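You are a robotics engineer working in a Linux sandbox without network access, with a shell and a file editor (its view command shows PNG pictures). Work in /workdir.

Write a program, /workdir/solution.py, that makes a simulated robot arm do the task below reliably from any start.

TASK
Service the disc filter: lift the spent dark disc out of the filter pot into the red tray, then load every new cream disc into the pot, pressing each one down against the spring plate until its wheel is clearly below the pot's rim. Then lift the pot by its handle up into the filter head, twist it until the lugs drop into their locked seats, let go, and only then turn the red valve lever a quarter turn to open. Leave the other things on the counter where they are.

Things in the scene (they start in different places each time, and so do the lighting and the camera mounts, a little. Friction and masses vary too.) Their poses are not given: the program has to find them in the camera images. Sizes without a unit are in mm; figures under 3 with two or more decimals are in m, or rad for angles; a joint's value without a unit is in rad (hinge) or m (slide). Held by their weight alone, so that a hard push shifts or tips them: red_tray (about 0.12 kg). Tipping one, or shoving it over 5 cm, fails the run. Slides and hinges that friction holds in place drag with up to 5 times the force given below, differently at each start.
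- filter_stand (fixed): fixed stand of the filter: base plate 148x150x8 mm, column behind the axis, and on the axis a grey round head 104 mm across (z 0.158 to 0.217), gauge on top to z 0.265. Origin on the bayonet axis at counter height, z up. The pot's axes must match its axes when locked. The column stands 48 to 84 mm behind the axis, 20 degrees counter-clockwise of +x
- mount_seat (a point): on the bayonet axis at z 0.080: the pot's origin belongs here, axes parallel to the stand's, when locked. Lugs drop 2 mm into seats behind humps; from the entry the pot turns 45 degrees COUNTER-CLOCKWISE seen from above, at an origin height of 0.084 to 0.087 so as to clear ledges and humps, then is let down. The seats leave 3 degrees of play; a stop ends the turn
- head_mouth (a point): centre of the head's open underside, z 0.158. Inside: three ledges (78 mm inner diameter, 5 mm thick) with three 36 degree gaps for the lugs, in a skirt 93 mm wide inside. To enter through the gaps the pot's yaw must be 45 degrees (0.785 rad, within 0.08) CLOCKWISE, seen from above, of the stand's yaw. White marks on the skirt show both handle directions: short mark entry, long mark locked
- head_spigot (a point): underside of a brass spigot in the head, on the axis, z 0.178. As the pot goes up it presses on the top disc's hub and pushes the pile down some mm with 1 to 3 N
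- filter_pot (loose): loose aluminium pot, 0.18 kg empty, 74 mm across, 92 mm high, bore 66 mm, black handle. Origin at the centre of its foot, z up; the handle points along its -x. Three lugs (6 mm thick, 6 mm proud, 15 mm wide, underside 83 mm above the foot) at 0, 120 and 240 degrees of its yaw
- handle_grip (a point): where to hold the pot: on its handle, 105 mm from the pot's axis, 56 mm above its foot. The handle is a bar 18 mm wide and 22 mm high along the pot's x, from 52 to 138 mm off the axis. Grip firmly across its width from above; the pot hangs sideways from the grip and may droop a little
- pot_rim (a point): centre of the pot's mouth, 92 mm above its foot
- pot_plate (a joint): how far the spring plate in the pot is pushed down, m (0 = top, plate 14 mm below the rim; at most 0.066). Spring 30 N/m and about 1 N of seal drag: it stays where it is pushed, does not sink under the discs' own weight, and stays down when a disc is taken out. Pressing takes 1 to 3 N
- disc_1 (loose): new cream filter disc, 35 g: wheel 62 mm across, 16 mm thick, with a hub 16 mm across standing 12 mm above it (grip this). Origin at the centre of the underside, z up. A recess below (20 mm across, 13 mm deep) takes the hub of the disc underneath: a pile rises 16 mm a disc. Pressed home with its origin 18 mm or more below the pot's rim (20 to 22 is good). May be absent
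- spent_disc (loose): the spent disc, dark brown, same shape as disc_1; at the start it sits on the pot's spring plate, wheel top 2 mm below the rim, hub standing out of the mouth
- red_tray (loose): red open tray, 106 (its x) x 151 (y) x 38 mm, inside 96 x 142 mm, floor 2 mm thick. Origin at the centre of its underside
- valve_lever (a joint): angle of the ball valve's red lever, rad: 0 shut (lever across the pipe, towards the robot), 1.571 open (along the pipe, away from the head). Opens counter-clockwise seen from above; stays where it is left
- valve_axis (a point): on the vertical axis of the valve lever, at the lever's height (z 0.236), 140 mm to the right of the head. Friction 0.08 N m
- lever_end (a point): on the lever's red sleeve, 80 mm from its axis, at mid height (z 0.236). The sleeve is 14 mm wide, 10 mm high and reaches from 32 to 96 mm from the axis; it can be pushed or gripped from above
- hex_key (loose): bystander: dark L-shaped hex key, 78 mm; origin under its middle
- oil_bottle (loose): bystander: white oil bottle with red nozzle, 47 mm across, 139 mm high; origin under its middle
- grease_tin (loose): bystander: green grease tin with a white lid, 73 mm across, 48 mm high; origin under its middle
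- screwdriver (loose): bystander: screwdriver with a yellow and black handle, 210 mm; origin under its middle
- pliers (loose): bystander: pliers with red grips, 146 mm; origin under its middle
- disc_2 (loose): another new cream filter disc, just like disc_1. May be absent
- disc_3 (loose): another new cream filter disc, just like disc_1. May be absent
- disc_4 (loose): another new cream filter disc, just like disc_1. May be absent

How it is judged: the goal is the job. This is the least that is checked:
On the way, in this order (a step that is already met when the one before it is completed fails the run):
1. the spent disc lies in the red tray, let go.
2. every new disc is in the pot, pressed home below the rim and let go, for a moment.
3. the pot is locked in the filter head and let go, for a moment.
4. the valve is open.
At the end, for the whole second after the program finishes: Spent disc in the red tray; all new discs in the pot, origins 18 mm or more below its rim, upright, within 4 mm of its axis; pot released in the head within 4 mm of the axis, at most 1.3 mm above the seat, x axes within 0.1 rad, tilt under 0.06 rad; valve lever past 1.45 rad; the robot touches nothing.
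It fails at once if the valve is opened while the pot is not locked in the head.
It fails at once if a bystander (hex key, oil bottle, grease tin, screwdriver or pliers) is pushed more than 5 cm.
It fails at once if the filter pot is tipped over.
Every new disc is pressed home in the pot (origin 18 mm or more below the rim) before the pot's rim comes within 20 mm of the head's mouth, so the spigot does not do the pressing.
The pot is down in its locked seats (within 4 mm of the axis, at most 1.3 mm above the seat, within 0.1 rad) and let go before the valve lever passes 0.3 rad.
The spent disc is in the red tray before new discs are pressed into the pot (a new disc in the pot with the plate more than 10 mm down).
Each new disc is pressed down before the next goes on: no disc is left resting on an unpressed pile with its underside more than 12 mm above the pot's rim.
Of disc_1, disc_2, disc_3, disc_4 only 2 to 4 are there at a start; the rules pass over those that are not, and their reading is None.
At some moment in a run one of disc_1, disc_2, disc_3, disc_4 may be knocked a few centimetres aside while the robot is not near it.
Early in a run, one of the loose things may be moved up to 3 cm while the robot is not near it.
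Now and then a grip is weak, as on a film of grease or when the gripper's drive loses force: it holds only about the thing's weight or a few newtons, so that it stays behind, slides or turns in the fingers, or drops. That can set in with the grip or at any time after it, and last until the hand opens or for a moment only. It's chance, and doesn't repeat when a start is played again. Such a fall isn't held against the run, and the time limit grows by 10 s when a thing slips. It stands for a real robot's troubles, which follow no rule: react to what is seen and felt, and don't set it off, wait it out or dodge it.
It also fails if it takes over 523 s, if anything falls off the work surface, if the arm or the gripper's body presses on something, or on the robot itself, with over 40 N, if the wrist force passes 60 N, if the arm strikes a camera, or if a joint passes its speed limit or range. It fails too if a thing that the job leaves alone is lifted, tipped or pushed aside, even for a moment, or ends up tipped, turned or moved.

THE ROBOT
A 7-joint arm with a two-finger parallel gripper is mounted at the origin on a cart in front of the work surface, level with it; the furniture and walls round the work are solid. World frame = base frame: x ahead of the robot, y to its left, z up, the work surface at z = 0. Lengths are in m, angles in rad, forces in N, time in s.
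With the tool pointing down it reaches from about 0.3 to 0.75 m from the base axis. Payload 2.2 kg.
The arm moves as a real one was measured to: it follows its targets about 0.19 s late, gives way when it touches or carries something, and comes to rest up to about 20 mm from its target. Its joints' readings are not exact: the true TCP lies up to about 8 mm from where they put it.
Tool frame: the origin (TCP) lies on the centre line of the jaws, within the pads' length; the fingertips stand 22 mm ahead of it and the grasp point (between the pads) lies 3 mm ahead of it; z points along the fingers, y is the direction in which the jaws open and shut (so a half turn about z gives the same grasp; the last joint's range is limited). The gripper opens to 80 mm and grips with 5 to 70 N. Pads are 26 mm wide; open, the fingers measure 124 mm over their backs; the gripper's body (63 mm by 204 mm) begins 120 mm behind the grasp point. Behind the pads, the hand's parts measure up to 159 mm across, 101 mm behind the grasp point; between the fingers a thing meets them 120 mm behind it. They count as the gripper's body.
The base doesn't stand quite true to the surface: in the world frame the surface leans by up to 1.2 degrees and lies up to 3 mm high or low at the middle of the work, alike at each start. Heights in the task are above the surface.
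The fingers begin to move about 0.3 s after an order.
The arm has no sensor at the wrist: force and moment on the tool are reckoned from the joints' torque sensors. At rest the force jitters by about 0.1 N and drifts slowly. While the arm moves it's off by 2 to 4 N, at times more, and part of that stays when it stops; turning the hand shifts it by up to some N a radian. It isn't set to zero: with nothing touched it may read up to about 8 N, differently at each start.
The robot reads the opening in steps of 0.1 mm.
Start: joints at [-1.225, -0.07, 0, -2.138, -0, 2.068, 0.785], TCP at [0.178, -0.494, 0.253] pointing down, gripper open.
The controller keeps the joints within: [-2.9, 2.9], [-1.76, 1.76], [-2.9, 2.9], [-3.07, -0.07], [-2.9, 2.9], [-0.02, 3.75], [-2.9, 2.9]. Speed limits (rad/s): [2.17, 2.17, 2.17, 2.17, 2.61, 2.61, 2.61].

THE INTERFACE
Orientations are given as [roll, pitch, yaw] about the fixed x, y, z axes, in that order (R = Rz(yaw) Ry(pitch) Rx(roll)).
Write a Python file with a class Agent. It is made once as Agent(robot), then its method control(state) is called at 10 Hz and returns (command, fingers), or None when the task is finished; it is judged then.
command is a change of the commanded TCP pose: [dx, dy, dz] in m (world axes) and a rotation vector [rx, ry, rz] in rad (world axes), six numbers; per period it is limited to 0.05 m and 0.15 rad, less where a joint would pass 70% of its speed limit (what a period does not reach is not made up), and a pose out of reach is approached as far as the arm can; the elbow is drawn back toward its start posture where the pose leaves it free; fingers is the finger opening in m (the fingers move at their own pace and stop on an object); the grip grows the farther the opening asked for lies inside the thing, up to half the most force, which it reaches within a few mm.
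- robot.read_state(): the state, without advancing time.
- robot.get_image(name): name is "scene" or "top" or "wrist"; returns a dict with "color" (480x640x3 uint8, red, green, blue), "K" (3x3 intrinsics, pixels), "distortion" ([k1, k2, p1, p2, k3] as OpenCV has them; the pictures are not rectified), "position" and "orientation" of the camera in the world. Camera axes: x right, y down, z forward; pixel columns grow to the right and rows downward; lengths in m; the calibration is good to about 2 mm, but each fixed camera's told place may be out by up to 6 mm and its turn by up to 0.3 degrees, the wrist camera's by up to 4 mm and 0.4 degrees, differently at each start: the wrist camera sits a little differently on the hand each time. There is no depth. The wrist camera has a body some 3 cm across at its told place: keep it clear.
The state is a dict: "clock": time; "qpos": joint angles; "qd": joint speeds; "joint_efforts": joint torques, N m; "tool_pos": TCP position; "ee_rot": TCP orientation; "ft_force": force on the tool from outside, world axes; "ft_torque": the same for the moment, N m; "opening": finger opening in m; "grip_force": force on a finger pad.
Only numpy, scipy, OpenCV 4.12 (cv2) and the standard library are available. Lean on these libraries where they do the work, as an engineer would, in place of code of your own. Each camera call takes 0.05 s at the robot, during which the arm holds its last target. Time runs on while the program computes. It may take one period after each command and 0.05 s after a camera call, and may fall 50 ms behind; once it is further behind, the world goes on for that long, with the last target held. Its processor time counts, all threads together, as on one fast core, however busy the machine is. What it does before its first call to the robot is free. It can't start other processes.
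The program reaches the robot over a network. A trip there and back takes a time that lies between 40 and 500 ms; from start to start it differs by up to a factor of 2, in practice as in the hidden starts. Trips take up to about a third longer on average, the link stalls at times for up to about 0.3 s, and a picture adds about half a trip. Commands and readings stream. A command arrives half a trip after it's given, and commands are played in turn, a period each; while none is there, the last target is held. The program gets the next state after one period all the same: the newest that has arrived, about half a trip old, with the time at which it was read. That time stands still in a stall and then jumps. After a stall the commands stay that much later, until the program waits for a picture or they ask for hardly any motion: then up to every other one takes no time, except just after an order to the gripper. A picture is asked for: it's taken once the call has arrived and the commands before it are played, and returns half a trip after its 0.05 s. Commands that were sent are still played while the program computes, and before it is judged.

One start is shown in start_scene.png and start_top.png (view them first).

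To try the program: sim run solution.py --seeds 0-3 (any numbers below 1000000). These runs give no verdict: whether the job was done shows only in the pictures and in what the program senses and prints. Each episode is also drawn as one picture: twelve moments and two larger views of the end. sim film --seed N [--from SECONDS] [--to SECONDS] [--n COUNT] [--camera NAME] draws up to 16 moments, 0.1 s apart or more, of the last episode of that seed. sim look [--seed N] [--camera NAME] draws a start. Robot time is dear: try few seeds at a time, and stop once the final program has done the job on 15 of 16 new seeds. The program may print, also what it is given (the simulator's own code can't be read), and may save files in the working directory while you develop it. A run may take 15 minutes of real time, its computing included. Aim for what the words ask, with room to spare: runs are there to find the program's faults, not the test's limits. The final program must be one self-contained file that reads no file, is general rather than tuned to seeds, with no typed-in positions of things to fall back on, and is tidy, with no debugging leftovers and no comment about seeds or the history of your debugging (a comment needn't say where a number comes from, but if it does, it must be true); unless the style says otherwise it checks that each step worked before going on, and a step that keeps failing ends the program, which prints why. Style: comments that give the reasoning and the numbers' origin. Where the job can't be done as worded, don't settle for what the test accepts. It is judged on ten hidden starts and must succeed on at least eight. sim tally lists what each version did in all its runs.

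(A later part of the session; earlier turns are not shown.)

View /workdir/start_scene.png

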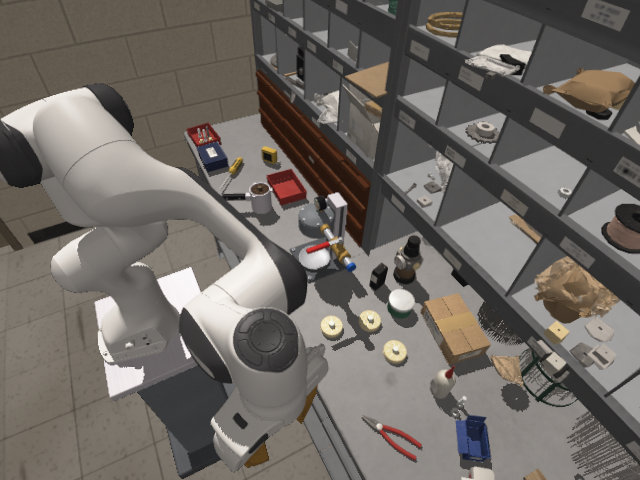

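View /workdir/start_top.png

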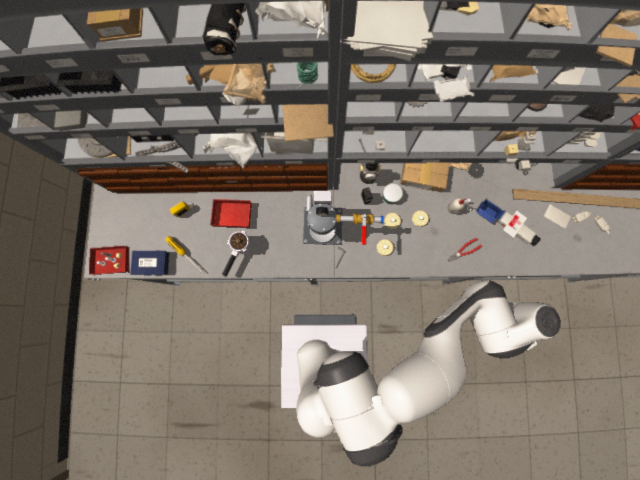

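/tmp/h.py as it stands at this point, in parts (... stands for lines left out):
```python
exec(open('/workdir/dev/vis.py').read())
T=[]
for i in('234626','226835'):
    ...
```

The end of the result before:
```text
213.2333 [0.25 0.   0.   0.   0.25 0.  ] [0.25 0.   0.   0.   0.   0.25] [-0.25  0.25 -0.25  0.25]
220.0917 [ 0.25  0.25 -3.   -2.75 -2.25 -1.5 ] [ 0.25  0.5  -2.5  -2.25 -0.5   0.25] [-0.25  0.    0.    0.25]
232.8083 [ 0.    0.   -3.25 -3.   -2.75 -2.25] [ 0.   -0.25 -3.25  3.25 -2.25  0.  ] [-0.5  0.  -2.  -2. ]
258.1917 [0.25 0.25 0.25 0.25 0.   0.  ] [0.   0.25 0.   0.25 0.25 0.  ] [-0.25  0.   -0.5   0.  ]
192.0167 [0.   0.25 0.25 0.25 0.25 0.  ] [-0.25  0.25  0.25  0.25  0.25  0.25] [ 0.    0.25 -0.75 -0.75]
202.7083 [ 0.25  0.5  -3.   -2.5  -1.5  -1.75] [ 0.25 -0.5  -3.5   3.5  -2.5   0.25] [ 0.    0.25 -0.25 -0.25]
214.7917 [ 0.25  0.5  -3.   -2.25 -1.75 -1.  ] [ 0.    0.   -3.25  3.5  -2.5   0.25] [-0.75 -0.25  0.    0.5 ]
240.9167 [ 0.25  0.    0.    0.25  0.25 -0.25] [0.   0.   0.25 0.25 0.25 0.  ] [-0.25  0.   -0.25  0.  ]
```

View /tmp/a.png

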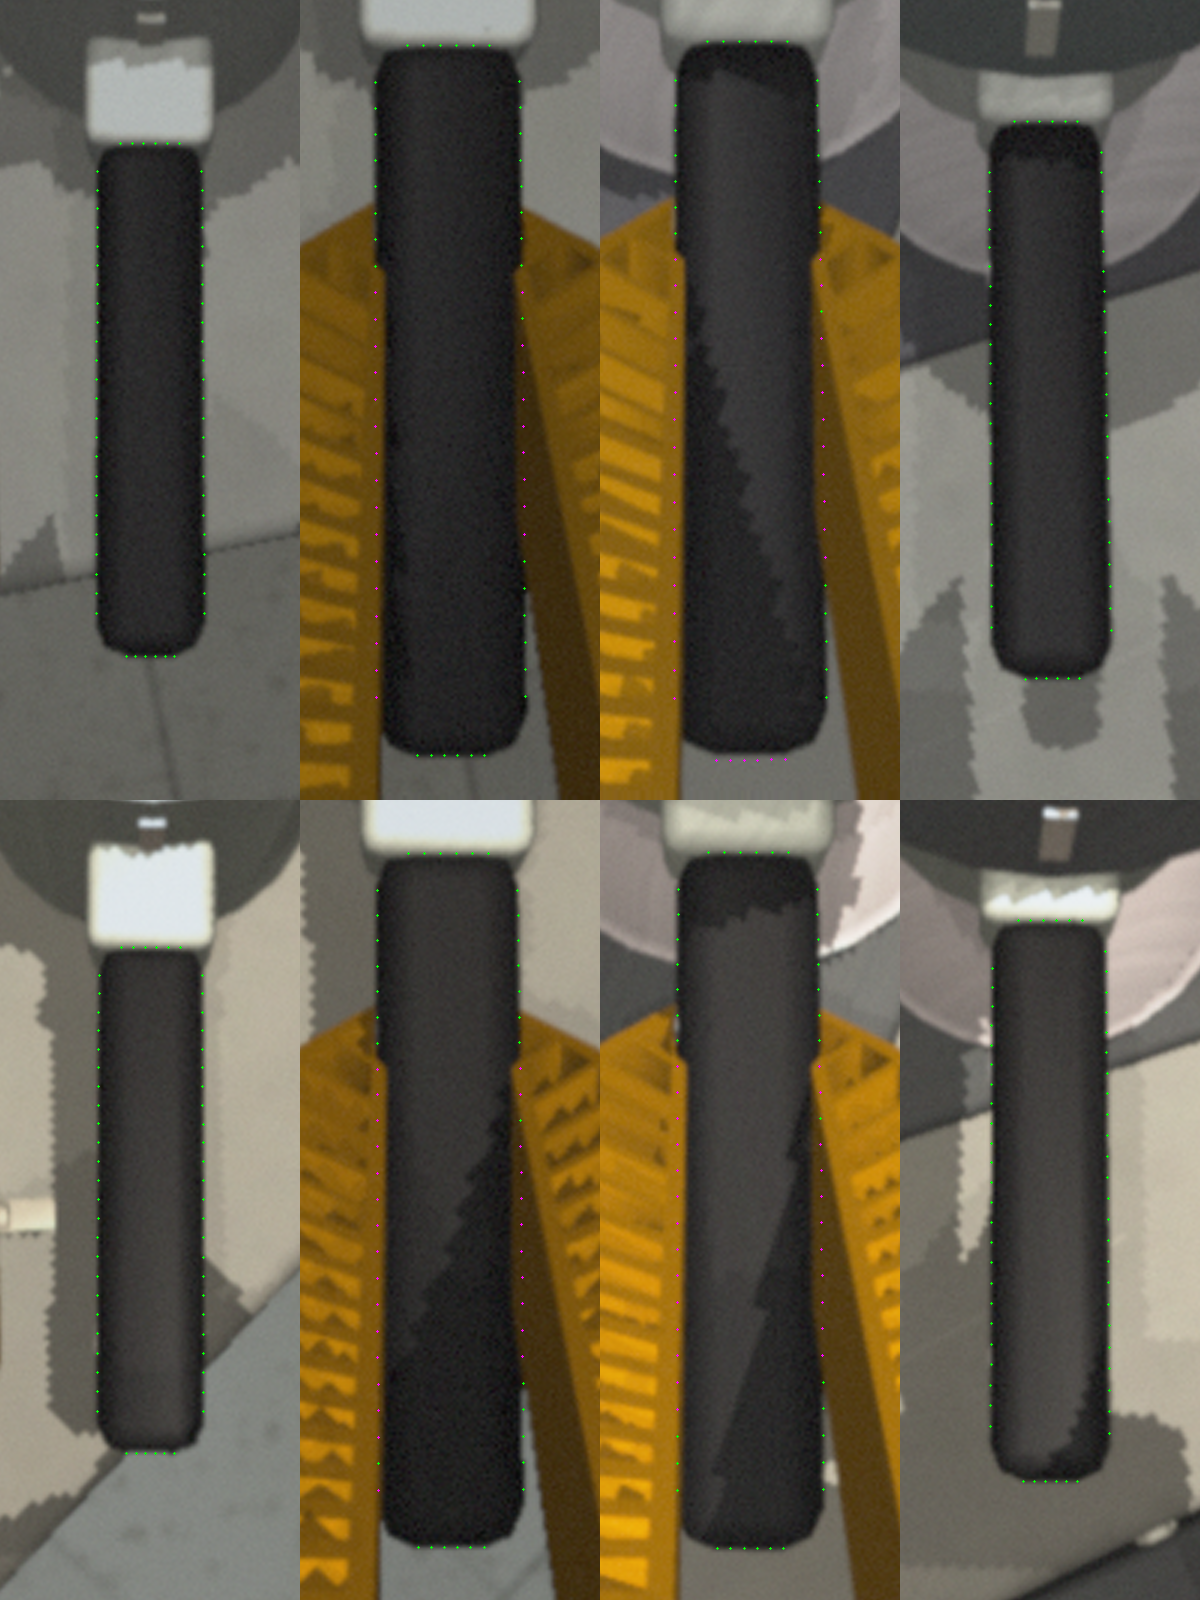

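```bash
cd /workdir && cp -r src src_v1 && cat > /tmp/e1.py <<'E'
exec(open('/tmp/ed.py').read())
edit('src/a_base.py',
('# The cell, measured in the camera pictures','\n\nclass Trouble'),
'''# The cell, measured in the camera pictures: the part of the counter that is searched, between
# its front edge and the shelves, and within the arm's reach to either side.
FRONT_X, SHELF_X, SIDE_Y = 0.325, 0.695, 0.62
# Left of the shelves' post, stock sticks 50 mm out of the pigeonholes; the hand keeps 15 mm more.
STOCK_X, STOCK_Y, STOCK_Z = 0.63, -0.05, 0.27
''',
'''def raised(T, height):''','''def facing(T, yaw):
    """The pose of a round thing, turned about its own axis to the given yaw."""
    return T @ turn(yaw - yaw_of(T))


def raised(T, height):''',
('def lowest_tip','\n# -----'),'',
'    return shift(z=height) @ T\n\n\n\n','    return shift(z=height) @ T\n\n\n',
)
edit('src/b_vision.py',
'''        return {"green": green, "blue": blue, "cream": 0.5 * np.clip(cream, 0, 1),
                "red": np.clip(red - green, 0, None)}''',
'''        return {"red": red, "green": green, "blue": blue, "cream": 0.5 * np.clip(cream, 0, 1),
                "redness": np.clip(red - green, 0, None)}''',
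'"red", 1)','"redness", 1)',
'''    def hide_fingers(self, opening):''','''    def hide_wheel(self, disc):
        self.hide(self.project(apply(disc, np.vstack([around(WHEEL_R, z, circle(24)) for z in (0, WHEEL_H)]))))

    def hide_fingers(self, opening):''',
('def disc_outline','def rim_outline'),
'''def wheel_outline(eye, channel="cream", sign=1):
    """Silhouette of the wheel, whose edges are bevelled by about 1 mm."""
    angles = circle(90)
    z = np.where(faces(eye, WHEEL_R, angles), 0.001, WHEEL_H - 0.001)
    return [arc(WHEEL_R - 0.0002, z, angles, channel, sign)]


def hub_outline(_eye):
    """The top of the hub, which is lighter than the wheel in both kinds of disc."""
    return [arc(HUB_R - 0.0001, HUB_TOP, circle(32), "blue", 1)]


def disc_outline(eye):
    return wheel_outline(eye) + hub_outline(eye)


def spent_outline(eye):
    """The brown wheel has less red in it than the counter, the pot or the tray."""
    return wheel_outline(eye, "red", -1) + hub_outline(eye)


def stacked_outline(eye):
    """A new disc down in the pot, where the rim hides the near side of the wheel."""
    angles = circle(72)
    far_side = angles[~faces(eye, WHEEL_R + 0.02, angles)]
    return hub_outline(eye) + [arc(WHEEL_R - 0.0005, WHEEL_H - 0.001, far_side, "green", 1)]


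''',
'''def stand_outline(eye):''','''def seen_from(frame, outline):
    """The outline in another frame of the part, so that a fit turns it about that frame's origin."""
    return lambda eye: moved(outline(apply(frame, eye)), inv(frame))


def stand_outline(eye):''',
'''def handle_yaw(view, pot):''','''def best_fit(view, outline, guesses, distance, ways):
    """The best of the fits that start from the four most promising of many guesses."""
    starts = sorted((slide_search(view, outline, T, distance) for T in guesses), key=lambda start: -start[1])
    fits = [fit([view], outline, T, ways) for T, _ in starts[:4]]
    return max(fits, key=lambda found: found.support * (found.count >= 20))


def fallen_disc(view, outline, place, heights, distance):
    """A disc that may have come to lie at a slant on something, with its origin near one of the
    heights.  The wheel's ellipse gives the amount of the slant, the hub tells which way it goes."""
    slants = np.vstack([np.zeros(3), around(0.22, 0, circle(6)), around(0.45, 0, circle(10))])
    guesses = [pose((*place[:2], z), slant) for z in heights for slant in slants]
    return best_fit(view, outline, guesses, distance, spread(0.01, 0.01, 0.1))


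def handle_yaw(view, pot):''',
'''def find_discs(top):
    """Centres of cream rounds of the wheel's size.  The tin's white lid is too wide to pass, and
    brass and the tools' yellow are too deep a colour."""''',
'''def find_discs(top, least=0.62):
    """Centres of cream rounds of the wheel's size, the clearest first.  The tin's white lid is too
    wide to pass, and brass and the tools' yellow are too deep a colour."""''',
'plane.peaks(score, 0.62)','plane.peaks(score, least)',
)
E
python3 /tmp/e1.py; grep -n "def raised" -A8 src/a_base.py
cat > src/c_task.py <<'E'

# ------------------------------------------------------------------ choosing a grasp

HUB_OPENING = 0.040     # 12 mm of room to each side of the hub, yet within the wheel's shadow
TIP_GAP = 0.0015        # fingertips over the wheel: as much of the 12 mm hub as is safe to take
HOVER = 0.09            # this far short of a grasp the whole wheel shows beside the fingers
TRAVEL_Z = 0.32         # fingertips 33 mm over the gauge, the highest thing on the counter
LANE_Z = 0.185          # the hand's wide parts just clear the gauge; a disc has not far to fall


def grid(x, y, z):
    return np.array(np.meshgrid(x, y, z)).reshape(3, -1).T


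# Points on the hand, in the tool frame: fingers at HUB_OPENING, their carriages, the body, the
# camera, the last link's nose, and the wrist.
HAND = np.vstack(
    [grid((-.014, .014), (-y, -.02, .02, y), z) for y, z in ((.02, TIP), (.036, -.007), (.05, -.04), (.06, -.07))]
    + [grid((-.025, .025), np.linspace(-.08, .08, 7), -.098),
       grid((-.032, 0, .032), np.linspace(-.102, .102, 9), np.linspace(-.117, -.19, 4)),
       grid((.066, .096), (-.02, .012), (-.15, -.18)),
       grid((-.025, .025), .088, -.24)]
    + [around(0.055, z, circle(12)) for z in np.linspace(-.2, -.35, 6)])
# The stand as capsules (end, end, radius): head, gauge, column, riser, pipe, lever.  What the
# description does not give was measured in the pictures and rounded up.
STAND = (((0, 0, .18), (0, 0, .195), .057), ((0, 0, .22), (0, 0, .245), .025),
         ((.062, .015, 0), (.062, .015, .235), .036), ((.06, .048, 0), (.06, .048, .2), .012),
         ((0, 0, .205), (0, -.195, .205), .019), ((0, -.14, .236), (-.09, -.14, .236), .009))
POT = (((0, 0, 0), (0, 0, .075), .046), ((0, 0, HANDLE_Z), (-.13, 0, HANDLE_Z), .015))


def clearance(points, obstacles):
    """Least distance from the points to the shelves and to (pose, capsules) obstacles."""
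    x, y, z = points.T
    least = np.min(np.where((y > STOCK_Y) & (z > STOCK_Z), STOCK_X, SHELF_X) - x)
    for T, capsules in obstacles:
        local = apply(inv(T), points)
        for a, b, radius in capsules:
            axis = np.subtract(b, a)
            along = np.clip((local - a) @ axis / (axis @ axis), 0, 1)
            least = min(least, np.linalg.norm(local - a - along[:, None] * axis, axis=1).min() - radius)
    return least


def hub_grasp(disc, yaw, lean):
    """Tool pose with the middle of the fingertips' edge on the hub's axis."""
    height = WHEEL_H + TIP_GAP + PAD_HALF * abs(np.sin(lean))
    return facing(disc, yaw) @ shift(z=height) @ hand_down(0, lean) @ shift(z=-TIP)


def plan_hub_grasp(discs, obstacles, liked_yaw):
    """Yaw and lean with which the hand can come down on every one of the given disc poses.

    Leaning costs grip on the hub, so it is only used to get out of the way of something.
    """
    options = []
    for lean in (0.0, 0.15, -0.15, 0.3, -0.3, 0.45):
        for yaw in np.radians(np.arange(-105, 196, 15)):
            grasps = [hub_grasp(disc, yaw, lean) for disc in discs]
            way_in = [raised(grasp @ shift(z=-back), up) for grasp in grasps
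                      for back, up in ((0, 0), (.04, 0), (HOVER, 0), (HOVER, .05), (HOVER, .12))]
            points = np.vstack([apply(T, HAND) for T in way_in])
            room = min(clearance(points, obstacles), 0.025)
            cost = 0.01 * abs(lean) / 0.3 + 0.002 * abs(yaw - liked_yaw) - room
            options.append((cost, room, yaw, lean, way_in))
    for _, room, yaw, lean, way_in in sorted(options, key=lambda option: option[0]):
        if room > 0.004 and all(Arm.reaches(T) for T in way_in[::2]):
            return yaw, lean
    raise Trouble("there is no room for the hand over the disc")


# ------------------------------------------------------------------ the job

SPENT_DEPTH = 0.018     # the spent disc's origin below the rim
PRESSED = 0.0215        # a new disc's origin below the rim: within the 20 to 22 mm that are asked for
POT_YAW = 1.2           # hand's yaw over the pot: the camera leads on the way in from the discs
LOOK_AHEAD = 0.075      # from this far short of the pot a held disc does not hide it
OVER_RIM = RIM + 0.021  # a carried disc's underside passes 14 mm over the hub that stands out of the pot
COUNTER_HEIGHTS = np.array([0.0, 0.012])                # of a disc lying flat, or leaning on something
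POT_HEIGHTS = RIM + np.array([-0.02, -0.007, 0.006])    # of one in the pot, on the pile, or on the rim

# The handle is held a little nearer in than its middle, which eases the pads' load.  The lean
# keeps the camera 20 mm off the head, where it sees both the skirt and the handle.
PIVOT = shift(-0.090, 0, HANDLE_Z)
HANDLE_GRASP = PIVOT @ hand_down(0, 0.4) @ shift(z=-GRASP_POINT)
HANDLE_OPENING = 0.050
DROOP = 0.035           # measured: what a full pot sags in a sound grip
CARRY_Z = 0.030         # the pot's foot clears the dish on the base plate, and no more
STANDBY = 0.135         # this far out from the head the pot's whole rim is seen, and it can be set down
BELOW_MOUTH = MOUTH - RIM - 0.006
TWIST_Z = 0.0855        # middle of the 0.084 to 0.087 at which the lugs run free
ON_LEDGES = 0.3         # turned this far from the entry, half of each lug lies over its ledge

EMPTY = 0.003           # the soft pads give 8 mm on a hub at full force; shut on nothing they read 0.4
FIRM = 25               # N; a sound grip reads 35
# Axes whose error is integrated.  In the others the arm stays soft, and a part can find its way.
ALL_AXES, UPRIGHT_ONLY, NO_AXES = np.ones(6), np.array([0, 0, 1, 1, 1, 0]), np.zeros(6)


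class Blocked(Trouble):
    """The hand has met more resistance than the step should cost."""


class Agent:
    """The job is one generator that yields the tool's reference pose, period by period."""

    def __init__(self, robot):
        self.robot = robot
        self.arm = Arm()
        self.fingers, self.axes = OPEN, ALL_AXES
        self.told_mount = self.mount = None         # wrist camera on the hand, as told and as measured
        self.stand = self.tray = self.pot = None
        self.held = None                            # pose, in the tool frame, of what the hand holds
        self.least_grip = None                      # N; while set, a lost or slack grip ends the step
        self.total = self.loaded = 0
        self.lost_at = None                         # where the hand was when it last lost a disc
        self.check_pot_first = False                # that disc may have come down on the pot
        self.steps = self.job()

    def control(self, state):
        self.arm.sense(state)
        try:
            return self.arm.step(next(self.steps), self.axes), self.fingers
        except StopIteration:
            return None

    def say(self, text):
        print(f"[{self.arm.state['clock']:5.1f} s] {text}")

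    def job(self):
        try:
            yield from self.retry("finding the parts", self.survey, self.park)
            yield from self.retry("taking out the spent disc", self.remove_spent, self.back_off)
            while self.loaded < self.total:
                name = f"disc {self.loaded + 1} of {self.total}"
                yield from self.retry(f"loading {name}", self.load_disc, self.free_from_disc)
                yield from self.retry(f"pressing {name}", self.press_disc, self.back_off)
            yield from self.retry("locking the pot", self.lock_pot, self.free_from_pot)
            yield from self.retry("opening the valve", self.open_valve, self.back_off)
            self.say("the filter is serviced")
        except GiveUp as reason:
            self.say(f"giving up: {reason}")
        yield from self.hold(5)

    def retry(self, name, step, free_hand, tries=5):
        """Runs a step that ends with its own check.  Each new try starts from what it sees."""
        for attempt in range(tries):
            try:
                yield from step(again=attempt > 0)
                self.say(f"{name}: done")
                return
            except Trouble as trouble:
                self.say(f"{name}: {trouble}")
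            self.least_grip = None
            self.relax()
            yield from free_hand()
        raise GiveUp(f"{name} failed {tries} times")

    # -------------------------------------------------------------- moving

    def hold(self, periods):
        yield from self.follow([self.arm.reference] * periods)

    def follow(self, references, limit=None):
        """Passes references on while watching the grip and, if given, a limit on the rise in force."""
        forces = deque([self.arm.state["ft_force"]] * 3, maxlen=3)
        start = forces[0]
        for T in references:
            yield T
            state = self.arm.state
            forces.append(state["ft_force"])
            if self.least_grip is not None and state["opening"] < EMPTY:
                raise Trouble("it has slipped out of the fingers")
            if self.least_grip and state["grip_force"] < self.least_grip:
                raise Trouble("the grip has gone slack")
            if limit and np.linalg.norm(np.mean(forces, axis=0) - start) > limit:
                self.relax()
                raise Blocked("the way is blocked")

    def path(self, *poses, speed=0.25, spin=0.9):
        """References through the poses.  No coordinate overshoots a waypoint, speed builds up and
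        dies down over 0.5 s, and it is cut wherever a joint would pass 40 % of its limit."""
        points = np.array([coordinates(T) for T in (self.arm.reference, *poses)])
        legs = np.diff(points, axis=0)
        times = np.maximum(np.linalg.norm(legs[:, :3], axis=1) / speed, np.linalg.norm(legs[:, 3:], axis=1) / spin)
        times = np.r_[0, np.cumsum(times + 1e-3)]
        curve = PchipInterpolator(times, points)

        def poses_at(moments):
            return [pose_rpy(c[:3], c[3:]) for c in curve(moments)]

        moments = np.linspace(0, times[-1], int(np.ceil(times[-1] / PERIOD)) + 1)
        periods = np.r_[0, np.cumsum(np.maximum(self.arm.speed_shares(poses_at(moments[1:])) / 0.4, 1))]
        count = int(np.ceil(periods[-1]))
        progress = np.cumsum(np.convolve(np.ones(count), np.ones(5))) / (5 * count)
        return poses_at(np.interp(progress * periods[-1], periods, moments))

    def move(self, *poses, limit=None, **rates):
        yield from self.follow(self.path(*poses, **rates), limit)

    def settled(self, tolerance, patience=35):
        """Holds the reference until the arm rests within tolerance of it, or patience runs out."""
        good = 0
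        for _ in range(patience):
            yield self.arm.reference
            error = difference(self.arm.reference, self.arm.tool) * self.axes
            near = np.linalg.norm(error[:3]) < tolerance and np.linalg.norm(error[3:]) < 10 * tolerance
            good = good + 1 if near and np.abs(self.arm.state["qd"]).max() < 0.06 else 0
            if good == 3:
                return

    def settle(self, tolerance):
        yield from self.follow(self.settled(tolerance))

    def push(self, *poses, limit, tolerance=0.0007, **rates):
        """A slow move into contact.  The force reading wanders by up to 4 N: limits allow for that."""
        yield from self.follow(chain(self.path(*poses, **rates), self.settled(tolerance, 50)), limit)

    def relax(self):
        """Drops the stretch that was built up against a contact."""
        self.arm.bias = np.zeros(6)
        self.axes = ALL_AXES

    def travel(self, T):
        """Takes the empty hand to T over the top of everything, straight up and straight down."""
        out, over = (raised(X, max(TRAVEL_Z - X[2, 3], 0)) for X in (self.arm.reference, T))
        middle = (coordinates(out) + coordinates(over)) / 2
        middle[0] = min(middle[0], SHELF_X - 0.25)      # the hand swings round well off the shelves
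        yield from self.move(out, pose_rpy(middle[:3], middle[3:]), over, T)
        yield from self.arrive()

    def arrive(self):
        """Ends a fast move in free air: nothing is approached before the arm is where it should be."""
        for _ in range(4):
            yield from self.settle(0.006)
            error = difference(self.arm.reference, self.arm.tool)
            if np.linalg.norm(error[:3]) < 0.006 and np.linalg.norm(error[3:]) < 0.06:
                if np.linalg.norm(self.arm.bias * [1, 1, 1, .1, .1, .1]) > 0.005:
                    self.arm.rebase()
                return
            self.arm.rebase()
        raise GiveUp("the arm does not reach its target")

    def park(self):
        """Swings the arm to the nearer side, out of the top camera's way."""
        side = 1 if self.arm.tool[1, 3] > 0 else -1
        yield from self.travel(shift(0.2, side * 0.45, TRAVEL_Z) @ hand_down(side * 1.0))

    def grip(self, width, part):
        """Shuts the fingers as hard as they go on a part at the given pose, and checks where they
        stop and how hard they press.  A weak grip is opened and taken anew."""
        for _ in range(3):
            self.fingers = 0.0
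            for _ in range(30):
                yield from self.hold(1)
                if self.arm.state["opening"] < width + 0.002:
                    break
            yield from self.hold(5)
            opening, force = self.arm.state["opening"], self.arm.state["grip_force"]
            if not EMPTY < opening < width + 0.002:
                raise Trouble(f"the fingers closed to {1000 * opening:.1f} mm")
            if force >= FIRM:
                self.held, self.least_grip = inv(self.arm.tool) @ part, 0
                return
            self.say(f"the grip holds only {force:.0f} N")
            yield from self.let_go(width + 0.016)
        raise Trouble("the grip stays weak")

    def let_go(self, opening):
        self.fingers, self.held, self.least_grip = opening, None, None
        self.arm.load = (0.0, np.zeros(3))
        for _ in range(25):
            yield from self.hold(1)
            if self.arm.state["opening"] > opening - 0.004:
                return

    def back_off(self, opening=HUB_OPENING, distance=0.05):
        """Opens the fingers and draws the hand straight back, unless it is already high up."""
        yield from self.let_go(opening)
        self.relax()
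        if self.arm.reference[2, 3] < TRAVEL_Z - 0.01:
            yield from self.move(self.arm.reference @ shift(z=-distance), speed=0.1)

    def holding(self):
        return self.held is not None and self.arm.state["opening"] > EMPTY

    def hand_for(self, part):
        """The tool pose that brings the held part to the given pose."""
        return part @ inv(self.held)

    # -------------------------------------------------------------- looking

    def look(self):
        """A wrist picture, once the arm's lag of 0.19 s has died away."""
        yield from self.hold(3)
        view = View(self.robot.get_image("wrist"))
        self.arm.sense(self.robot.read_state())
        view.tool = view.camera @ inv(self.told_mount)
        view.camera = view.tool @ self.mount
        view.hide_fingers(self.arm.state["opening"])
        return view

    def look_down_on(self, place):
        """A wrist picture from over everything, with the camera straight above the place."""
        self.fingers = OPEN
        yield from self.travel(shift(place[0] - self.mount[0, 3], place[1], TRAVEL_Z) @ hand_down(0))
        return (yield from self.look())

    def look_from_top(self):
        return View(self.robot.get_image("top"))

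    def calibrate(self):
        """The fingers are in the picture and their size is known: that tells where the camera is."""
        view, tool = View(self.robot.get_image("wrist")), self.arm.tool
        outline = partial(finger_outline, min(self.arm.state["opening"], OPEN))
        start = slide_search(view, outline, tool, 0.008)[0]
        found = fit([view], outline, start, spread(0.004, 0.004, 0, 0.007), prior=tool)
        self.mount = inv(trusted(found, "the fingers", 0.7)) @ view.camera
        self.told_mount = inv(tool) @ view.camera

    def measure_pot(self, views):
        """Updates the pot's pose; it may have been pushed since it was last seen."""
        start = handle_yaw(views[0], slide_search(views[0], rim_outline, self.pot, 0.045)[0])
        self.pot = trusted(fit(views, pot_outline, start, spread(0.005, 0.003, 0, 0.08)), "the pot", 0.45)

    def over_pot(self, yaw, ahead=0.0):
        """Hand pose for a look at the pot, with the fingertips 45 mm over its rim."""
        return upright(self.pot[:3, 3], yaw) @ shift(-ahead, 0, RIM + TIP + 0.045) @ hand_down(0)

    def survey(self, again):
        yield from self.settle(0.02)
        if self.mount is None:
            self.calibrate()
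        top = self.look_from_top()
        self.stand, self.tray = find_stand(top), find_tray(top)
        self.pot = handle_yaw(top, upright(find_spent(top, RIM)))
        self.total = len(find_discs(top))
        if not 2 <= self.total <= 4:
            raise Trouble(f"{self.total} new discs in the top picture")
        # From here the camera is over the stand's front and sees head, base plate and lever.
        yield from self.travel(self.stand @ shift(-0.115, -0.075, TRAVEL_Z + 0.01) @ hand_down(0, 0.3))
        guesses = [self.stand @ turn(a) for a in np.linspace(-0.06, 0.06, 13 if again else 7)]
        found = best_fit((yield from self.look()), stand_outline, guesses, 0.025, spread(0.005, 0.006, 0.008, 0.03))
        self.stand = trusted(found, "the stand", 0.45)
        self.pot[2, 3] = self.stand[2, 3]

    # -------------------------------------------------------------- picking up a disc

    def on_counter(self, place, height=0.0):
        """A point over the counter, whose level is known best from the pot that stands on it."""
        return np.r_[place[:2], self.pot[2, 3] + height]

    def search_disc(self, place, outline, heights):
        """The fit of a disc that has fallen or was not where it should be, seen from high above."""
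        view = yield from self.look_down_on(place)
        return fallen_disc(view, outline, place, self.pot[2, 3] + heights, 0.05)

    def take_disc(self, disc, outline, fallen, liked_yaw=0.0, later=()):
        """Measures a disc from just short of the grasp, and grips it."""
        on_pot = disc[2, 3] > self.pot[2, 3] + RIM / 2
        obstacles = [(self.stand, STAND)] + [(self.pot, POT)] * (not on_pot)
        yaw, lean = plan_hub_grasp([disc, *later], obstacles, liked_yaw)
        self.fingers = HUB_OPENING
        yield from self.travel(hub_grasp(disc, yaw, lean) @ shift(z=-HOVER))
        view = yield from self.look()
        if fallen:
            found = fallen_disc(view, outline, disc[:3, 3], disc[2, 3] + np.array([-0.005, 0.005]), 0.015)
        else:
            found = best_fit(view, outline, [disc], 0.03, spread(0.01, 0.006, 0.01))
        found = trusted(found, "the disc", 0.45 if fallen else 0.7)
        if np.linalg.norm(found[:3, 3] - disc[:3, 3]) > 0.022:     # the plan left the hand no more room
            raise Trouble("the disc has moved")
        yield from self.grip_hub(found, yaw, lean)

    def grip_hub(self, disc, yaw, lean):
        grasp = hub_grasp(disc, yaw, lean)
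        self.fingers = HUB_OPENING
        yield from self.move(grasp @ shift(z=-0.014), speed=0.1)
        yield from self.settle(0.003)
        yield from self.push(grasp, limit=9, speed=0.02, tolerance=0.001)
        yield from self.grip(2 * HUB_R, facing(disc, yaw))
        self.relax()

    # -------------------------------------------------------------- the spent disc

    def remove_spent(self, again):
        place = self.pot[:3, 3]
        if again:
            yield from self.park()
            top = self.look_from_top()
            self.tray, place = find_tray(top), find_spent(top, RIM)
        self.tray = upright(self.on_counter(self.tray[:3, 3]), yaw_of(self.tray))
        # With its camera towards the robot the hand is narrowest towards the shelves behind the tray.
        plan = {"liked_yaw": np.pi, "later": [raised(self.tray, 0.002)]}
        if not again or np.linalg.norm(place[:2] - self.pot[:2, 3]) < 0.05:
            yield from self.take_spent_from_pot(**plan)
        else:
            found = yield from self.search_disc(find_spent(top, WHEEL_H), spent_outline, COUNTER_HEIGHTS)
            disc = trusted(found, "the spent disc", 0.45)
            if self.lies_in_tray(disc):
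                return
            yield from self.take_disc(disc, spent_outline, True, **plan)
        yield from self.put_in_tray()

    def take_spent_from_pot(self, liked_yaw, later):
        """Measures the pot from two sides.  The dark wheel does not stand out against the bore, so
        it is the hub that shows whether the disc sits in the pot or has come down on the rim."""
        yaw, lean = plan_hub_grasp([raised(self.pot, RIM - SPENT_DEPTH), *later], [(self.stand, STAND)], liked_yaw)
        self.fingers = OPEN
        yield from self.travel(self.over_pot(yaw, LOOK_AHEAD - 0.01))
        views = [(yield from self.look())]
        self.measure_pot(views)
        seated = raised(self.pot, RIM - SPENT_DEPTH)
        if best_fit(views[0], hub_outline, [seated], 0.002, spread(0.001, 0.002)).support < 0.5:
            found = fallen_disc(views[0], spent_outline, seated[:3, 3], self.pot[2, 3] + POT_HEIGHTS, 0.04)
            if found.support > 0.6 and np.linalg.norm(found.pose[:2, 3] - seated[:2, 3]) > 0.003:
                yield from self.take_disc(found.pose, spent_outline, True, liked_yaw, later)
                return
        yield from self.move(self.over_pot(yaw) @ shift(z=TIP) @ hand_down(0) @ hand_down(0, lean) @ shift(z=-TIP), speed=0.12)
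        views.append((yield from self.look()))
        self.measure_pot(views)
        yield from self.grip_hub(raised(self.pot, RIM - SPENT_DEPTH), yaw, lean)

    def put_in_tray(self):
        disc = self.arm.reference @ self.held

        def hand_at(T, height):
            return self.hand_for(upright(self.on_counter(T[:3, 3], height), yaw_of(disc)))

        yield from self.move(self.arm.reference @ self.held @ shift(z=0.02) @ inv(self.held), hand_at(disc, OVER_RIM), speed=0.06)
        yield from self.move(hand_at(self.tray, OVER_RIM), speed=0.2)
        yield from self.arrive()
        # The tray may have been moved since the top picture.  If the disc and the fingers hide too
        # much of it, that picture has to do; the look after letting go shows how it went.
        view = yield from self.look()
        view.hide_wheel(view.tool @ self.held)
        found = best_fit(view, tray_outline, [self.tray], 0.045, spread(0.01, 0.002, 0, 0.1))
        self.tray = found.pose if found.support > 0.35 else self.tray
        # The disc may have slid down in the fingers a little: stop 4 mm over the tray's floor.
        yield from self.move(hand_at(self.tray, 0.055), speed=0.1)
        yield from self.push(hand_at(self.tray, 0.006), limit=10, speed=0.04, tolerance=0.002)
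        yield from self.back_off(distance=0.1)
        found = best_fit((yield from self.look()), spent_outline, [raised(self.tray, 0.002)], 0.04, spread(0.01, 0.003))
        if not self.lies_in_tray(trusted(found, "the spent disc", 0.5)):
            raise Trouble("the spent disc is not in the tray")

    def lies_in_tray(self, disc):
        """The tray's inside leaves the wheel's centre 17 and 40 mm of room; 8 more for the cameras."""
        return np.all(np.abs(apply(inv(self.tray), disc[:3, 3])) < (0.025, 0.048, 0.012)) and tilt_of(disc) < 0.15

    # -------------------------------------------------------------- the new discs

    def load_disc(self, again):
        on_pot = (yield from self.disc_on_pot()) if self.check_pot_first else None
        if on_pot is not None:
            yield from self.take_disc(on_pot, disc_outline, True, POT_YAW)
        else:
            place = yield from self.next_disc(again)
            disc = upright(self.on_counter(place))
            if again:
                disc = trusted((yield from self.search_disc(place, disc_outline, COUNTER_HEIGHTS)), "the disc", 0.45)
            yield from self.take_disc(disc, disc_outline, again)
        yield from self.carry_to_pot()
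        yield from self.insert()
        self.loaded += 1

    def disc_on_pot(self):
        """Pose of a disc that has fallen into the pot or onto its rim, if there is one."""
        found = yield from self.search_disc(self.pot[:3, 3], disc_outline, POT_HEIGHTS)
        depth = self.pot[2, 3] + RIM - found.pose[2, 3]
        if found.support > 0.45 and depth < (PRESSED - 0.008 if self.loaded else 0.03):
            return found.pose
        self.check_pot_first = False
        return None

    def discs_on_counter(self, **threshold):
        """Places of the new discs, without the one that may show in the pot."""
        top = self.look_from_top()
        in_pot = top.on_plane(top.project([apply(self.pot, (0, 0, RIM))]), WHEEL_H)[0]
        return [p for p in find_discs(top, **threshold) if np.linalg.norm((p - in_pot)[:2]) > 0.035]

    def next_disc(self, again):
        """Place of the nearest new disc, from a fresh picture: it may have been knocked aside."""
        places = [] if again else self.discs_on_counter()
        if len(places) < self.total - self.loaded:
            yield from self.park()
            places = self.discs_on_counter()
        if places:
            return min(places, key=lambda p: p[0])
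        # A fallen disc may be partly hidden by the stand.  It cannot be far from where it fell.
        if self.lost_at is not None:
            for place in self.discs_on_counter(least=0.3):
                if np.linalg.norm((place - self.lost_at)[:2]) < 0.2:
                    return place
        raise Trouble("no new disc is to be seen on the counter")

    def in_lane(self, x, y, yaw):
        """Hand pose that carries the disc level over a place given in the stand's frame."""
        T = self.hand_for(upright(apply(self.stand, (x, y, 0)), yaw))
        return raised(T, LANE_Z - T[2, 3])

    def carry_to_pot(self):
        """Low along the front of the stand, so that a disc that slips out lands flat and in reach."""
        lifted = self.hand_for(self.arm.reference @ self.held @ shift(z=0.02))
        out = lifted @ shift(z=0.02 - HOVER)
        way = [out, raised(out, max(LANE_Z - out[2, 3], 0))]
        x, y, _ = apply(inv(self.stand), out[:3, 3])
        lane = -0.096 - PAD_HALF - 0.022        # 22 mm between the fingers and the lever's tip
        if y < VALVE[1] + 0.03:
            if x > lane + 0.02:
                way.append(self.in_lane(lane + 0.02, min(y, -0.28), yaw_of(out)))
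            way.append(self.in_lane(lane, max(y, VALVE[1] - 0.07), 0))
            way.append(self.in_lane(lane, VALVE[1] + 0.06, 0))
        if y < 0.06:
            way.append(self.in_lane(lane + 0.01, 0.08, 0.5))
        yield from self.move(lifted, speed=0.06)
        before_pot = upright(self.pot[:3, 3], POT_YAW) @ shift(-LOOK_AHEAD, 0, OVER_RIM)
        yield from self.move(*way, self.hand_for(before_pot), speed=0.2)
        yield from self.arrive()

    def measure_held_disc(self, view):
        """Updates the disc's pose in the hand.  After a slip it hangs lower, and askew."""
        disc = view.tool @ self.held
        found = best_fit(view, wheel_outline, [disc], 0.008, spread(0.003, 0.004, 0.03))
        if found.support < 0.85:
            hub = shift(z=HUB_TOP - 0.004)
            guesses = [disc @ hub @ pose((0, 0, z), (0, a, 0)) @ inv(hub)
                       for z in (0, -0.005) for a in np.linspace(-0.45, 0.45, 7)]
            askew = best_fit(view, wheel_outline, guesses, 0.008, [0.003, 0.001, 0.004, 0.02, 0.08, 0])
            found = askew if askew.support > found.support + 0.1 else found
        self.held = inv(view.tool) @ trusted(found, "the held disc", 0.6)

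    def insert(self):
        """Sets the held disc into the pot, 6 mm short of home, and loosens the jaws."""
        view = yield from self.look()
        self.measure_held_disc(view)
        view.hide_wheel(view.tool @ self.held)
        self.measure_pot([view])
        aim = np.zeros(3)
        if self.loaded:
            # The bore and the hub below each leave 2 mm: go halfway between their centres.
            below = best_fit(view, stacked_outline, [raised(self.pot, RIM - PRESSED)], 0.003, spread(0.002, 0.0005))
            if below.support > 0.6:
                aim[:2] = np.clip(apply(inv(self.pot), below.pose[:3, 3])[:2] / 2, -0.001, 0.001)
        mouth = upright(apply(self.pot, aim + (0, 0, RIM)), POT_YAW)
        yield from self.move(self.hand_for(raised(mouth, 0.019)), speed=0.08)
        yield from self.move(self.hand_for(raised(mouth, 0.012)), speed=0.012)
        yield from self.settle(0.0006)
        # A disc that slips out from here on drops into the bore, where it is meant to go.
        self.least_grip, self.axes = None, UPRIGHT_ONLY
        yield from self.push(self.hand_for(raised(mouth, 0.006 - PRESSED)), limit=12, speed=0.014, tolerance=0.002)
        yield from self.let_go(0.026)
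        self.check_pot_first = False

    def free_from_disc(self):
        """A disc still in the hand is set down left of the stand's front corner, to be gripped anew."""
        self.lost_at = self.arm.tool[:3, 3]
        self.check_pot_first |= np.linalg.norm(self.lost_at[:2] - self.pot[:2, 3]) < 0.15
        if self.holding():
            here = self.arm.reference
            yield from self.move(raised(here, LANE_Z - here[2, 3]), speed=0.06)
            # With the camera towards the robot, the hand can go down beside the head.
            spot = self.in_lane(-0.115, 0.08, np.pi)
            yield from self.move(spot, speed=0.15)
            yield from self.arrive()
            height = (spot @ self.held)[2, 3] - self.pot[2, 3]
            yield from self.move(raised(spot, 0.02 - height), speed=0.1)
            with suppress(Blocked):
                yield from self.push(raised(spot, 0.003 - height), limit=8, speed=0.015, tolerance=0.002)
        yield from self.back_off()

    def press_disc(self, again):
        """With the jaws loose round the hub, the fingertips alone set the depth, however it was held."""
        def tips_at(depth):
            return raised(hub_grasp(raised(self.pot, RIM - depth), POT_YAW, 0), -TIP_GAP)

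        if again:
            self.fingers = 0.026
            yield from self.move(raised(tips_at(0), 0.02), speed=0.1)
            yield from self.settle(0.002)
        yield from self.move(tips_at(0 if again else PRESSED - 0.007), speed=0.02, spin=0.3)
        self.axes = UPRIGHT_ONLY
        yield from self.push(tips_at(PRESSED + 0.001 * again), limit=14, speed=0.008)
        self.relax()
        yield from self.move(raised(self.arm.reference, 0.02), speed=0.05)
        # Two views 65 mm apart give the top disc's depth under the rim to about 0.5 mm.
        self.fingers = OPEN
        views = []
        for ahead in (0.0, LOOK_AHEAD - 0.01):
            yield from self.move(self.over_pot(POT_YAW, ahead), speed=0.12)
            views.insert(0, (yield from self.look()))
        self.measure_pot(views)
        start = slide_search(views[0], stacked_outline, raised(self.pot, RIM - PRESSED), 0.004)[0]
        disc = trusted(fit(views, stacked_outline, start, spread(0.003, 0.006, 0.02)), "the top disc", 0.45)
        x, y, z = 1000 * apply(inv(raised(self.pot, RIM)), disc[:3, 3])
        report = f"the top disc is {-z:.1f} mm below the rim and {np.hypot(x, y):.1f} mm off the axis"
        if -z < 19.3 or np.hypot(x, y) > 3 or tilt_of(disc) > 0.08:
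            raise Trouble(report)
        self.say(report)

    # -------------------------------------------------------------- the pot

    def in_head(self, yaw, height):
        """The pot's pose on the bayonet axis."""
        return self.stand @ turn(yaw) @ shift(z=height)

    def lock_pot(self, again):
        if not again:
            self.fingers = HANDLE_OPENING
            lookout = self.pot @ HANDLE_GRASP @ shift(z=-0.07)
            yield from self.move(raised(self.arm.reference, 0.03), lookout @ shift(z=-0.04), lookout)
        hanging = yield from self.find_handle()
        if hanging and self.is_locked():
            return
        yield from self.grip_handle()
        if hanging:
            # The rim is out of sight, so the droop cannot be measured; it is taken to be as usual.
            self.held = self.held @ PIVOT @ pose(rotvec=(0, DROOP, 0)) @ inv(PIVOT)
            start = yaw_of(inv(self.stand) @ self.pot)
            self.axes = UPRIGHT_ONLY
            yield from self.push(self.hand_for(self.in_head(start, TWIST_Z)), limit=12, speed=0.008)
        else:
            start = ENTRY_YAW
            yield from self.raise_into_head()
        yield from self.twist(start)
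        if not ((yield from self.find_handle()) and self.is_locked()):
            raise Trouble("the pot is not in its locked seats")

    def find_handle(self):
        """Updates the pot's pose from its handle, which is all that shows of it under the head.
        Tells whether the pot hangs in the head; the handle's size in the picture decides that."""
        yield from self.arrive()
        view = yield from self.look()
        yaws = np.arange(ENTRY_YAW, LOCKED_YAW + 0.1, 0.03)
        hanging = best_fit(view, handle_outline, [self.in_head(a, SEAT) for a in yaws], 0.003,
                           spread(0.001, 0.002, 0.01, 0.03))
        if hanging.support > 0.7:
            self.pot = hanging.pose
            return True
        x, y, _ = (self.pot @ PIVOT)[:3, 3]
        guesses = [upright((x, y, self.stand[2, 3] + z + HANDLE_Z), yaw_of(self.pot) + a)
                   for z in (0, DISH_TOP) for a in np.linspace(-0.4, 0.4, 17)]
        found = best_fit(view, seen_from(PIVOT, handle_outline), guesses, 0.06, spread(0.005, 0.005, 0.005, 0.05))
        self.pot = trusted(found, "the pot's handle", 0.6) @ inv(PIVOT)
        return False

    def is_locked(self):
        """Within the seats' 3 degrees of play the lugs are past the humps, and the pot has dropped."""
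        off = difference(inv(self.in_head(LOCKED_YAW, SEAT)) @ self.pot, np.eye(4))
        self.say(f"the pot hangs {off[5]:+.3f} rad and {1000 * off[2]:+.1f} mm from its seat")
        return -0.04 < off[5] < 0.08 and off[2] < 0.003

    def grip_handle(self):
        grasp = self.pot @ HANDLE_GRASP
        yield from self.move(grasp @ shift(z=-0.045), grasp @ shift(z=-0.03), speed=0.08)
        yield from self.settle(0.003)
        yield from self.push(grasp, limit=9, speed=0.025, tolerance=0.001)
        yield from self.grip(0.018, self.pot)
        # The least slackening lets the pot swing down about the grip, so here that is watched too.
        self.least_grip = FIRM
        self.arm.load = (9.81 * (0.18 + 0.035 * self.total), apply(self.held, (-0.012, 0, 0.05)))

    def in_hand(self, view, outline):
        """Fit of the held pot, which can have turned, or slid a little, between the pads."""
        return fit([view], seen_from(PIVOT, outline), view.tool @ self.held @ PIVOT,
                   [0.004, 0.002, 0.004, 0.02, 0.1, 0.03], reaches=(14, 9, 5, 3, 2, 1.5))

    def raise_into_head(self):
        entry = self.stand @ turn(ENTRY_YAW)
        yield from self.move(self.hand_for(upright(np.r_[self.pot[:2, 3], self.stand[2, 3] + CARRY_Z], yaw_of(self.pot))),
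                             speed=0.03)
        under_head = np.linalg.norm((self.pot - entry)[:2, 3]) < 0.1
        yield from self.move(self.hand_for(entry @ shift(-STANDBY, 0, CARRY_Z)), speed=0.06 if under_head else 0.12)
        yield from self.arrive()
        view = yield from self.look()
        pot = trusted(self.in_hand(view, pot_outline), "the held pot", 0.6) @ inv(PIVOT)
        if tilt_of(pot) > 0.12:
            raise Trouble("the pot has turned in the fingers")
        self.held = inv(view.tool) @ pot
        handle = inv(view.tool) @ self.in_hand(view, handle_outline).pose

        def check_grip(view):
            """A greasy grip is not felt, but the handle shows it.  Sound ones vary by 2 mm at the rim."""
            now = inv(view.tool) @ self.in_hand(view, handle_outline).pose
            if np.linalg.norm(apply((now - handle) @ inv(PIVOT), (0, 0, RIM))) > 0.006:
                raise Trouble("the pot has turned in the fingers")

        yield from self.move(self.hand_for(raised(entry, CARRY_Z)), self.hand_for(raised(entry, BELOW_MOUTH - 0.004)),
                             limit=12, speed=0.06)
        yield from self.settle(0.001)
        view = yield from self.look()
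        check_grip(view)
        found = best_fit(view, stand_outline, [self.stand], 0.01, spread(0.003, 0.002, 0.005, 0.01))
        self.stand = trusted(found, "the head", 0.4)
        yield from self.move(self.hand_for(self.in_head(ENTRY_YAW, BELOW_MOUTH)), speed=0.012)
        yield from self.settle(0.0006)
        self.axes = UPRIGHT_ONLY
        yield from self.push(self.hand_for(self.in_head(ENTRY_YAW, TWIST_Z)), limit=12, speed=0.01)
        check_grip((yield from self.look()))

    def turning(self, start, end):
        return [self.hand_for(self.in_head(a, TWIST_Z)) for a in np.linspace(start, end, 12)[1:]]

    def twist(self, start):
        """Turns the pot as far as the stop, 1.5 degrees past the seats' middle, and lets it down."""
        references = self.path(*self.turning(start, LOCKED_YAW + 0.025), spin=0.14)
        yield from self.follow(references + references[-1:] * 10, limit=12)
        yield from self.let_pot_down()

    def let_pot_down(self):
        self.axes, self.least_grip = NO_AXES, None
        self.arm.load = (0.0, np.zeros(3))
        yield from self.move(raised(self.arm.reference, SEAT - TWIST_Z), speed=0.006)
        yield from self.hold(10)
        yield from self.leave_pot()

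    def leave_pot(self):
        if self.held is not None:
            self.pot = self.arm.tool @ self.held
        yield from self.back_off(HANDLE_OPENING, 0.06)

    def free_from_pot(self):
        """Leaves the pot hanging in the head if its lugs are well over the ledges.  Otherwise it is
        backed out the way it came, and set down on the counter, where it rights itself."""
        if self.holding():
            with suppress(Blocked):
                pot = inv(self.stand) @ self.arm.tool @ self.held
                if pot[2, 3] > SEAT and yaw_of(pot) > ENTRY_YAW + ON_LEDGES:
                    yield from self.move(self.turning(0, yaw_of(pot))[-1], speed=0.02, spin=0.14)
                    yield from self.let_pot_down()
                    return
                yield from self.set_pot_down(pot)
        if self.held is not None or self.arm.state["opening"] < HANDLE_OPENING - 0.004:
            yield from self.leave_pot()
        else:
            yield from self.move(self.pot @ HANDLE_GRASP @ shift(z=-0.09), speed=0.08)

    def set_pot_down(self, pot):
        """`pot` is the held pot's pose in the stand's frame."""
        self.axes = NO_AXES
        if pot[2, 3] > SEAT:
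            yield from self.move(*self.turning(yaw_of(inv(self.stand) @ self.arm.reference @ self.held), ENTRY_YAW), spin=0.14)
            yield from self.hold(10)
        if np.linalg.norm(pot[:2, 3]) < STANDBY - 0.005:
            low = self.stand @ shift(*pot[:2, 3], CARRY_Z) @ turn(ENTRY_YAW)
            yield from self.move(self.hand_for(low), limit=14, speed=0.025)
            yield from self.move(self.hand_for(self.in_head(ENTRY_YAW, CARRY_Z) @ shift(-STANDBY)), limit=14, speed=0.05)
        self.axes = UPRIGHT_ONLY
        self.arm.load = (0.0, np.zeros(3))
        pot = self.arm.reference @ self.held
        ground = upright(np.r_[pot[:2, 3], self.stand[2, 3] + 0.001], yaw_of(pot))
        yield from self.push(self.hand_for(ground), limit=9, speed=0.02, tolerance=0.002)

    # -------------------------------------------------------------- the valve

    def find_lever(self):
        """The lever's pose on the valve's axis, and its angle."""
        axis = self.stand @ shift(*VALVE)
        guesses = [axis @ turn(a) for a in np.arange(-0.1, 1.75, 0.05)]
        found = best_fit((yield from self.look()), lever_outline, guesses, 0.004, spread(0.002, 0.001, 0, 0.05))
        lever = trusted(found, "the lever", 0.4)
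        return lever, yaw_of(inv(axis) @ lever)

    def open_valve(self, again):
        # The fingertips reach 3 mm below the sleeve, and so stay over the pipe at the end.
        grasp = shift(-0.08, 0, TIP - 0.008) @ hand_down(0)
        lookout = self.stand @ shift(*VALVE) @ turn(np.pi / 4) @ shift(-0.1, 0, 0.13) @ hand_down(0)
        self.fingers = HUB_OPENING
        yield from self.travel(lookout)
        lever, angle = yield from self.find_lever()
        if not again or angle < 1.5:
            yield from self.move(raised(lever @ grasp, 0.04), speed=0.15)
            yield from self.settle(0.004)
            yield from self.push(lever @ grasp, limit=9, speed=0.04, tolerance=0.0015)
            yield from self.grip(0.014, lever)
            # The fingers push the lever like a fork, whether or not they keep a firm hold of it.
            self.axes = UPRIGHT_ONLY
            turns = [lever @ turn(a) @ grasp for a in np.linspace(0, np.pi / 2 + 0.03 - angle, 16)[1:]]
            yield from self.move(*turns, limit=22, spin=0.4)
            self.axes = ALL_AXES
            with suppress(Blocked):     # that is the valve's stop
                yield from self.follow(self.settled(0.003, 25), limit=10)
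            yield from self.back_off()
            yield from self.move(lookout, speed=0.15)
            _, angle = yield from self.find_lever()
        self.say(f"the lever stands at {angle:.2f} rad")
        if angle < 1.5:
            raise Trouble("the valve is not fully open")
E
cat > /tmp/e2.py <<'E'
exec(open('/tmp/ed.py').read())
edit('src/a_base.py','from functools','from contextlib import suppress\nfrom functools')
edit('src/b_vision.py','def fallen_disc','''def trusted(found, what, least):
    """A fit's pose, if enough of the outline is in sight and lies on edges."""
    if found.support < least or found.count < 20:
        raise Trouble(f"cannot make out {what} in the wrist picture")
    return found.pose


def fallen_disc''')
edit('src/c_task.py',
'''        yield from self.move(self.over_pot(yaw) @ shift(z=TIP) @ hand_down(0) @ hand_down(0, lean) @ shift(z=-TIP), speed=0.12)
''','''        yield from self.move(hub_grasp(seated, yaw, lean) @ shift(z=-0.045), speed=0.12)
''',
'''        yield from self.move(self.arm.reference @ self.held @ shift(z=0.02) @ inv(self.held), hand_at(disc, OVER_RIM), speed=0.06)
''','''        yield from self.move(self.hand_for(disc @ shift(z=0.015)), hand_at(disc, OVER_RIM), speed=0.06)
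''')
edit('dev/dbg.py',"getattr(outline,'__name__',None) or outline.func.__name__","(getattr(outline,'__name__',None) or outline.func.__name__).strip('<>')")
E
python3 /tmp/e2.py
cat > /tmp/h.py <<'E'
exec(open('/workdir/dev/vis.py').read()); exec(open('/workdir/src/c_task.py').read())
for i in('234626','226835'):
    L,V=load(i)
    for f in L['fits']:
        if f[1]=='pot_outline' and len(f[6])==1 and f[0]<40:
            v=V[f[6][0][0]]; s=raised(f[3],RIM-.018); t=time.time(); r=fallen_disc(v,spent_outline,s[:3,3],f[3][2,3]+POT_HEIGHTS,.04)
            print('spent hub',best_fit(v,hub_outline,[s],.002,spread(.001,.002)).support,r.support,difference(r.pose,s).round(3),time.time()-t)
        if f[1]=='disc_outline':
            v=V[f[6][0][0]]; sp=f[3][1,3]>.3; held=f[3][2,3]>.05
            if held: continue
            o=spent_outline if sp else disc_outline
            r=best_fit(v,o,[f[3]],.03,spread(.01,.006,.01)); t=time.time(); q=fallen_disc(v,o,f[3][:3,3],f[3][2,3]+np.array([-.005,.005]),.015)
            print('disc',sp,'%.2f %.2f'%(r.support,q.support),difference(r.pose,f[3])[:5].round(4),difference(q.pose,f[3])[:5].round(4),'%.2f'%(time.time()-t))
    k=[n for n,f in enumerate(L['fits']) if f[1]=='outline'][0]; f0,f1=L['fits'][k-1],L['fits'][k]; n0=f0[6][0][0]
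    held=inv(V[n0+1].tool)@f1[3]; R=None
    for n in range(n0+1,n0+5):
        v=V[n]; r=fit([v],seen_from(PIVOT,handle_outline),v.tool@held,[0.004, 0.002, 0.004, 0.02, 0.1, 0.03], reaches=(14, 9, 5, 3, 2, 1.5)); h=inv(v.tool)@r.pose; R=h if R is None else R
        print('handle',r.support,r.count,apply((h-R)@inv(PIVOT),(0,0,RIM)).round(4))
st=upright((.52,.05,.005))
for p,tr in(((.45,.3),(.59,.38)),((.47,.36),(.62,.43)),((.42,.29),(.56,.31))):
    t=time.time(); print(plan_hub_grasp([upright((*p,.08)),upright((*tr,.007))],[(st,STAND)],np.pi),time.time()-t)
E
python3 /tmp/h.py
```

```text
121:def raised(T, height):
122-    return shift(z=height) @ T
123-
124-
125-# ------------------------------------------------------------------ the arm
126-
127-class Arm:
128-    """Makes the measured tool pose follow a reference pose, despite friction and delay.
129-
spent hub 0.5 0.7786885245901639 [ 0.001 -0.     0.021 -0.129 -0.258  0.196] 0.7311861515045166
disc True 0.85 0.87 [-0.0002  0.0001  0.0007 -0.0005  0.0011] [-0.0002 -0.0001  0.0007 -0.0236  0.0098] 0.20
disc False 0.84 0.88 [-0.     -0.     -0.0001  0.0005  0.0028] [-0.0003  0.0002 -0.0001  0.0276  0.0485] 0.21
disc False 0.85 0.88 [ 0.     -0.      0.     -0.0004  0.0036] [-0.0003 -0.0003 -0.0001 -0.0385  0.056 ] 0.20
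disc False 0.80 0.82 [-0.      0.     -0.0001 -0.0014 -0.0006] [-0.0003 -0.0002 -0.     -0.0275  0.041 ] 0.20
disc False 0.84 0.87 [-0.      0.     -0.0001  0.0001  0.0031] [-0.0003  0.0002 -0.0002  0.0253  0.0427] 0.19
handle 1.0 24 [0. 0. 0.]
handle 1.0 24 [-0.0001 -0.     -0.0004]
handle 1.0 23 [-0.0002 -0.0001  0.0011]
handle 1.0 24 [-0.0003  0.0001  0.0011]
spent hub 0.375 0.7704918032786885 [-0.001  0.002  0.021  0.134 -0.058  0.815] 0.5627157688140869
spent hub 0.34375 0.8114754098360656 [-0.001  0.002  0.021  0.103 -0.042  0.816] 0.5759632587432861
disc True 0.86 0.86 [-0.0001  0.0001  0.0006  0.0013  0.0028] [-0.0002  0.0001  0.0008  0.003   0.0158] 0.20
disc False 0.93 0.93 [ 0.      0.     -0.0001 -0.0021  0.0007] [-0.0001  0.     -0.0002 -0.0059  0.015 ] 0.19
disc False 0.86 0.87 [-0.      0.     -0.     -0.0015  0.0012] [-0.     -0.0001 -0.     -0.0106  0.0016] 0.20
disc False 0.87 0.88 [ 0.      0.      0.     -0.0025  0.0006] [-0.     -0.0001  0.     -0.0138  0.0004] 0.20
handle 1.0 23 [0. 0. 0.]
handle 1.0 22 [-0.0002 -0.     -0.0002]
handle 1.0 23 [-0.0001 -0.0001 -0.0003]
handle 1.0 23 [-0.0002  0.      0.0018]
(np.float64(3.141592653589793), -0.15) 0.1259596347808838
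(np.float64(3.141592653589793), -0.3) 0.12250590324401855
(np.float64(3.141592653589793), -0.15) 0.12311840057373047
```

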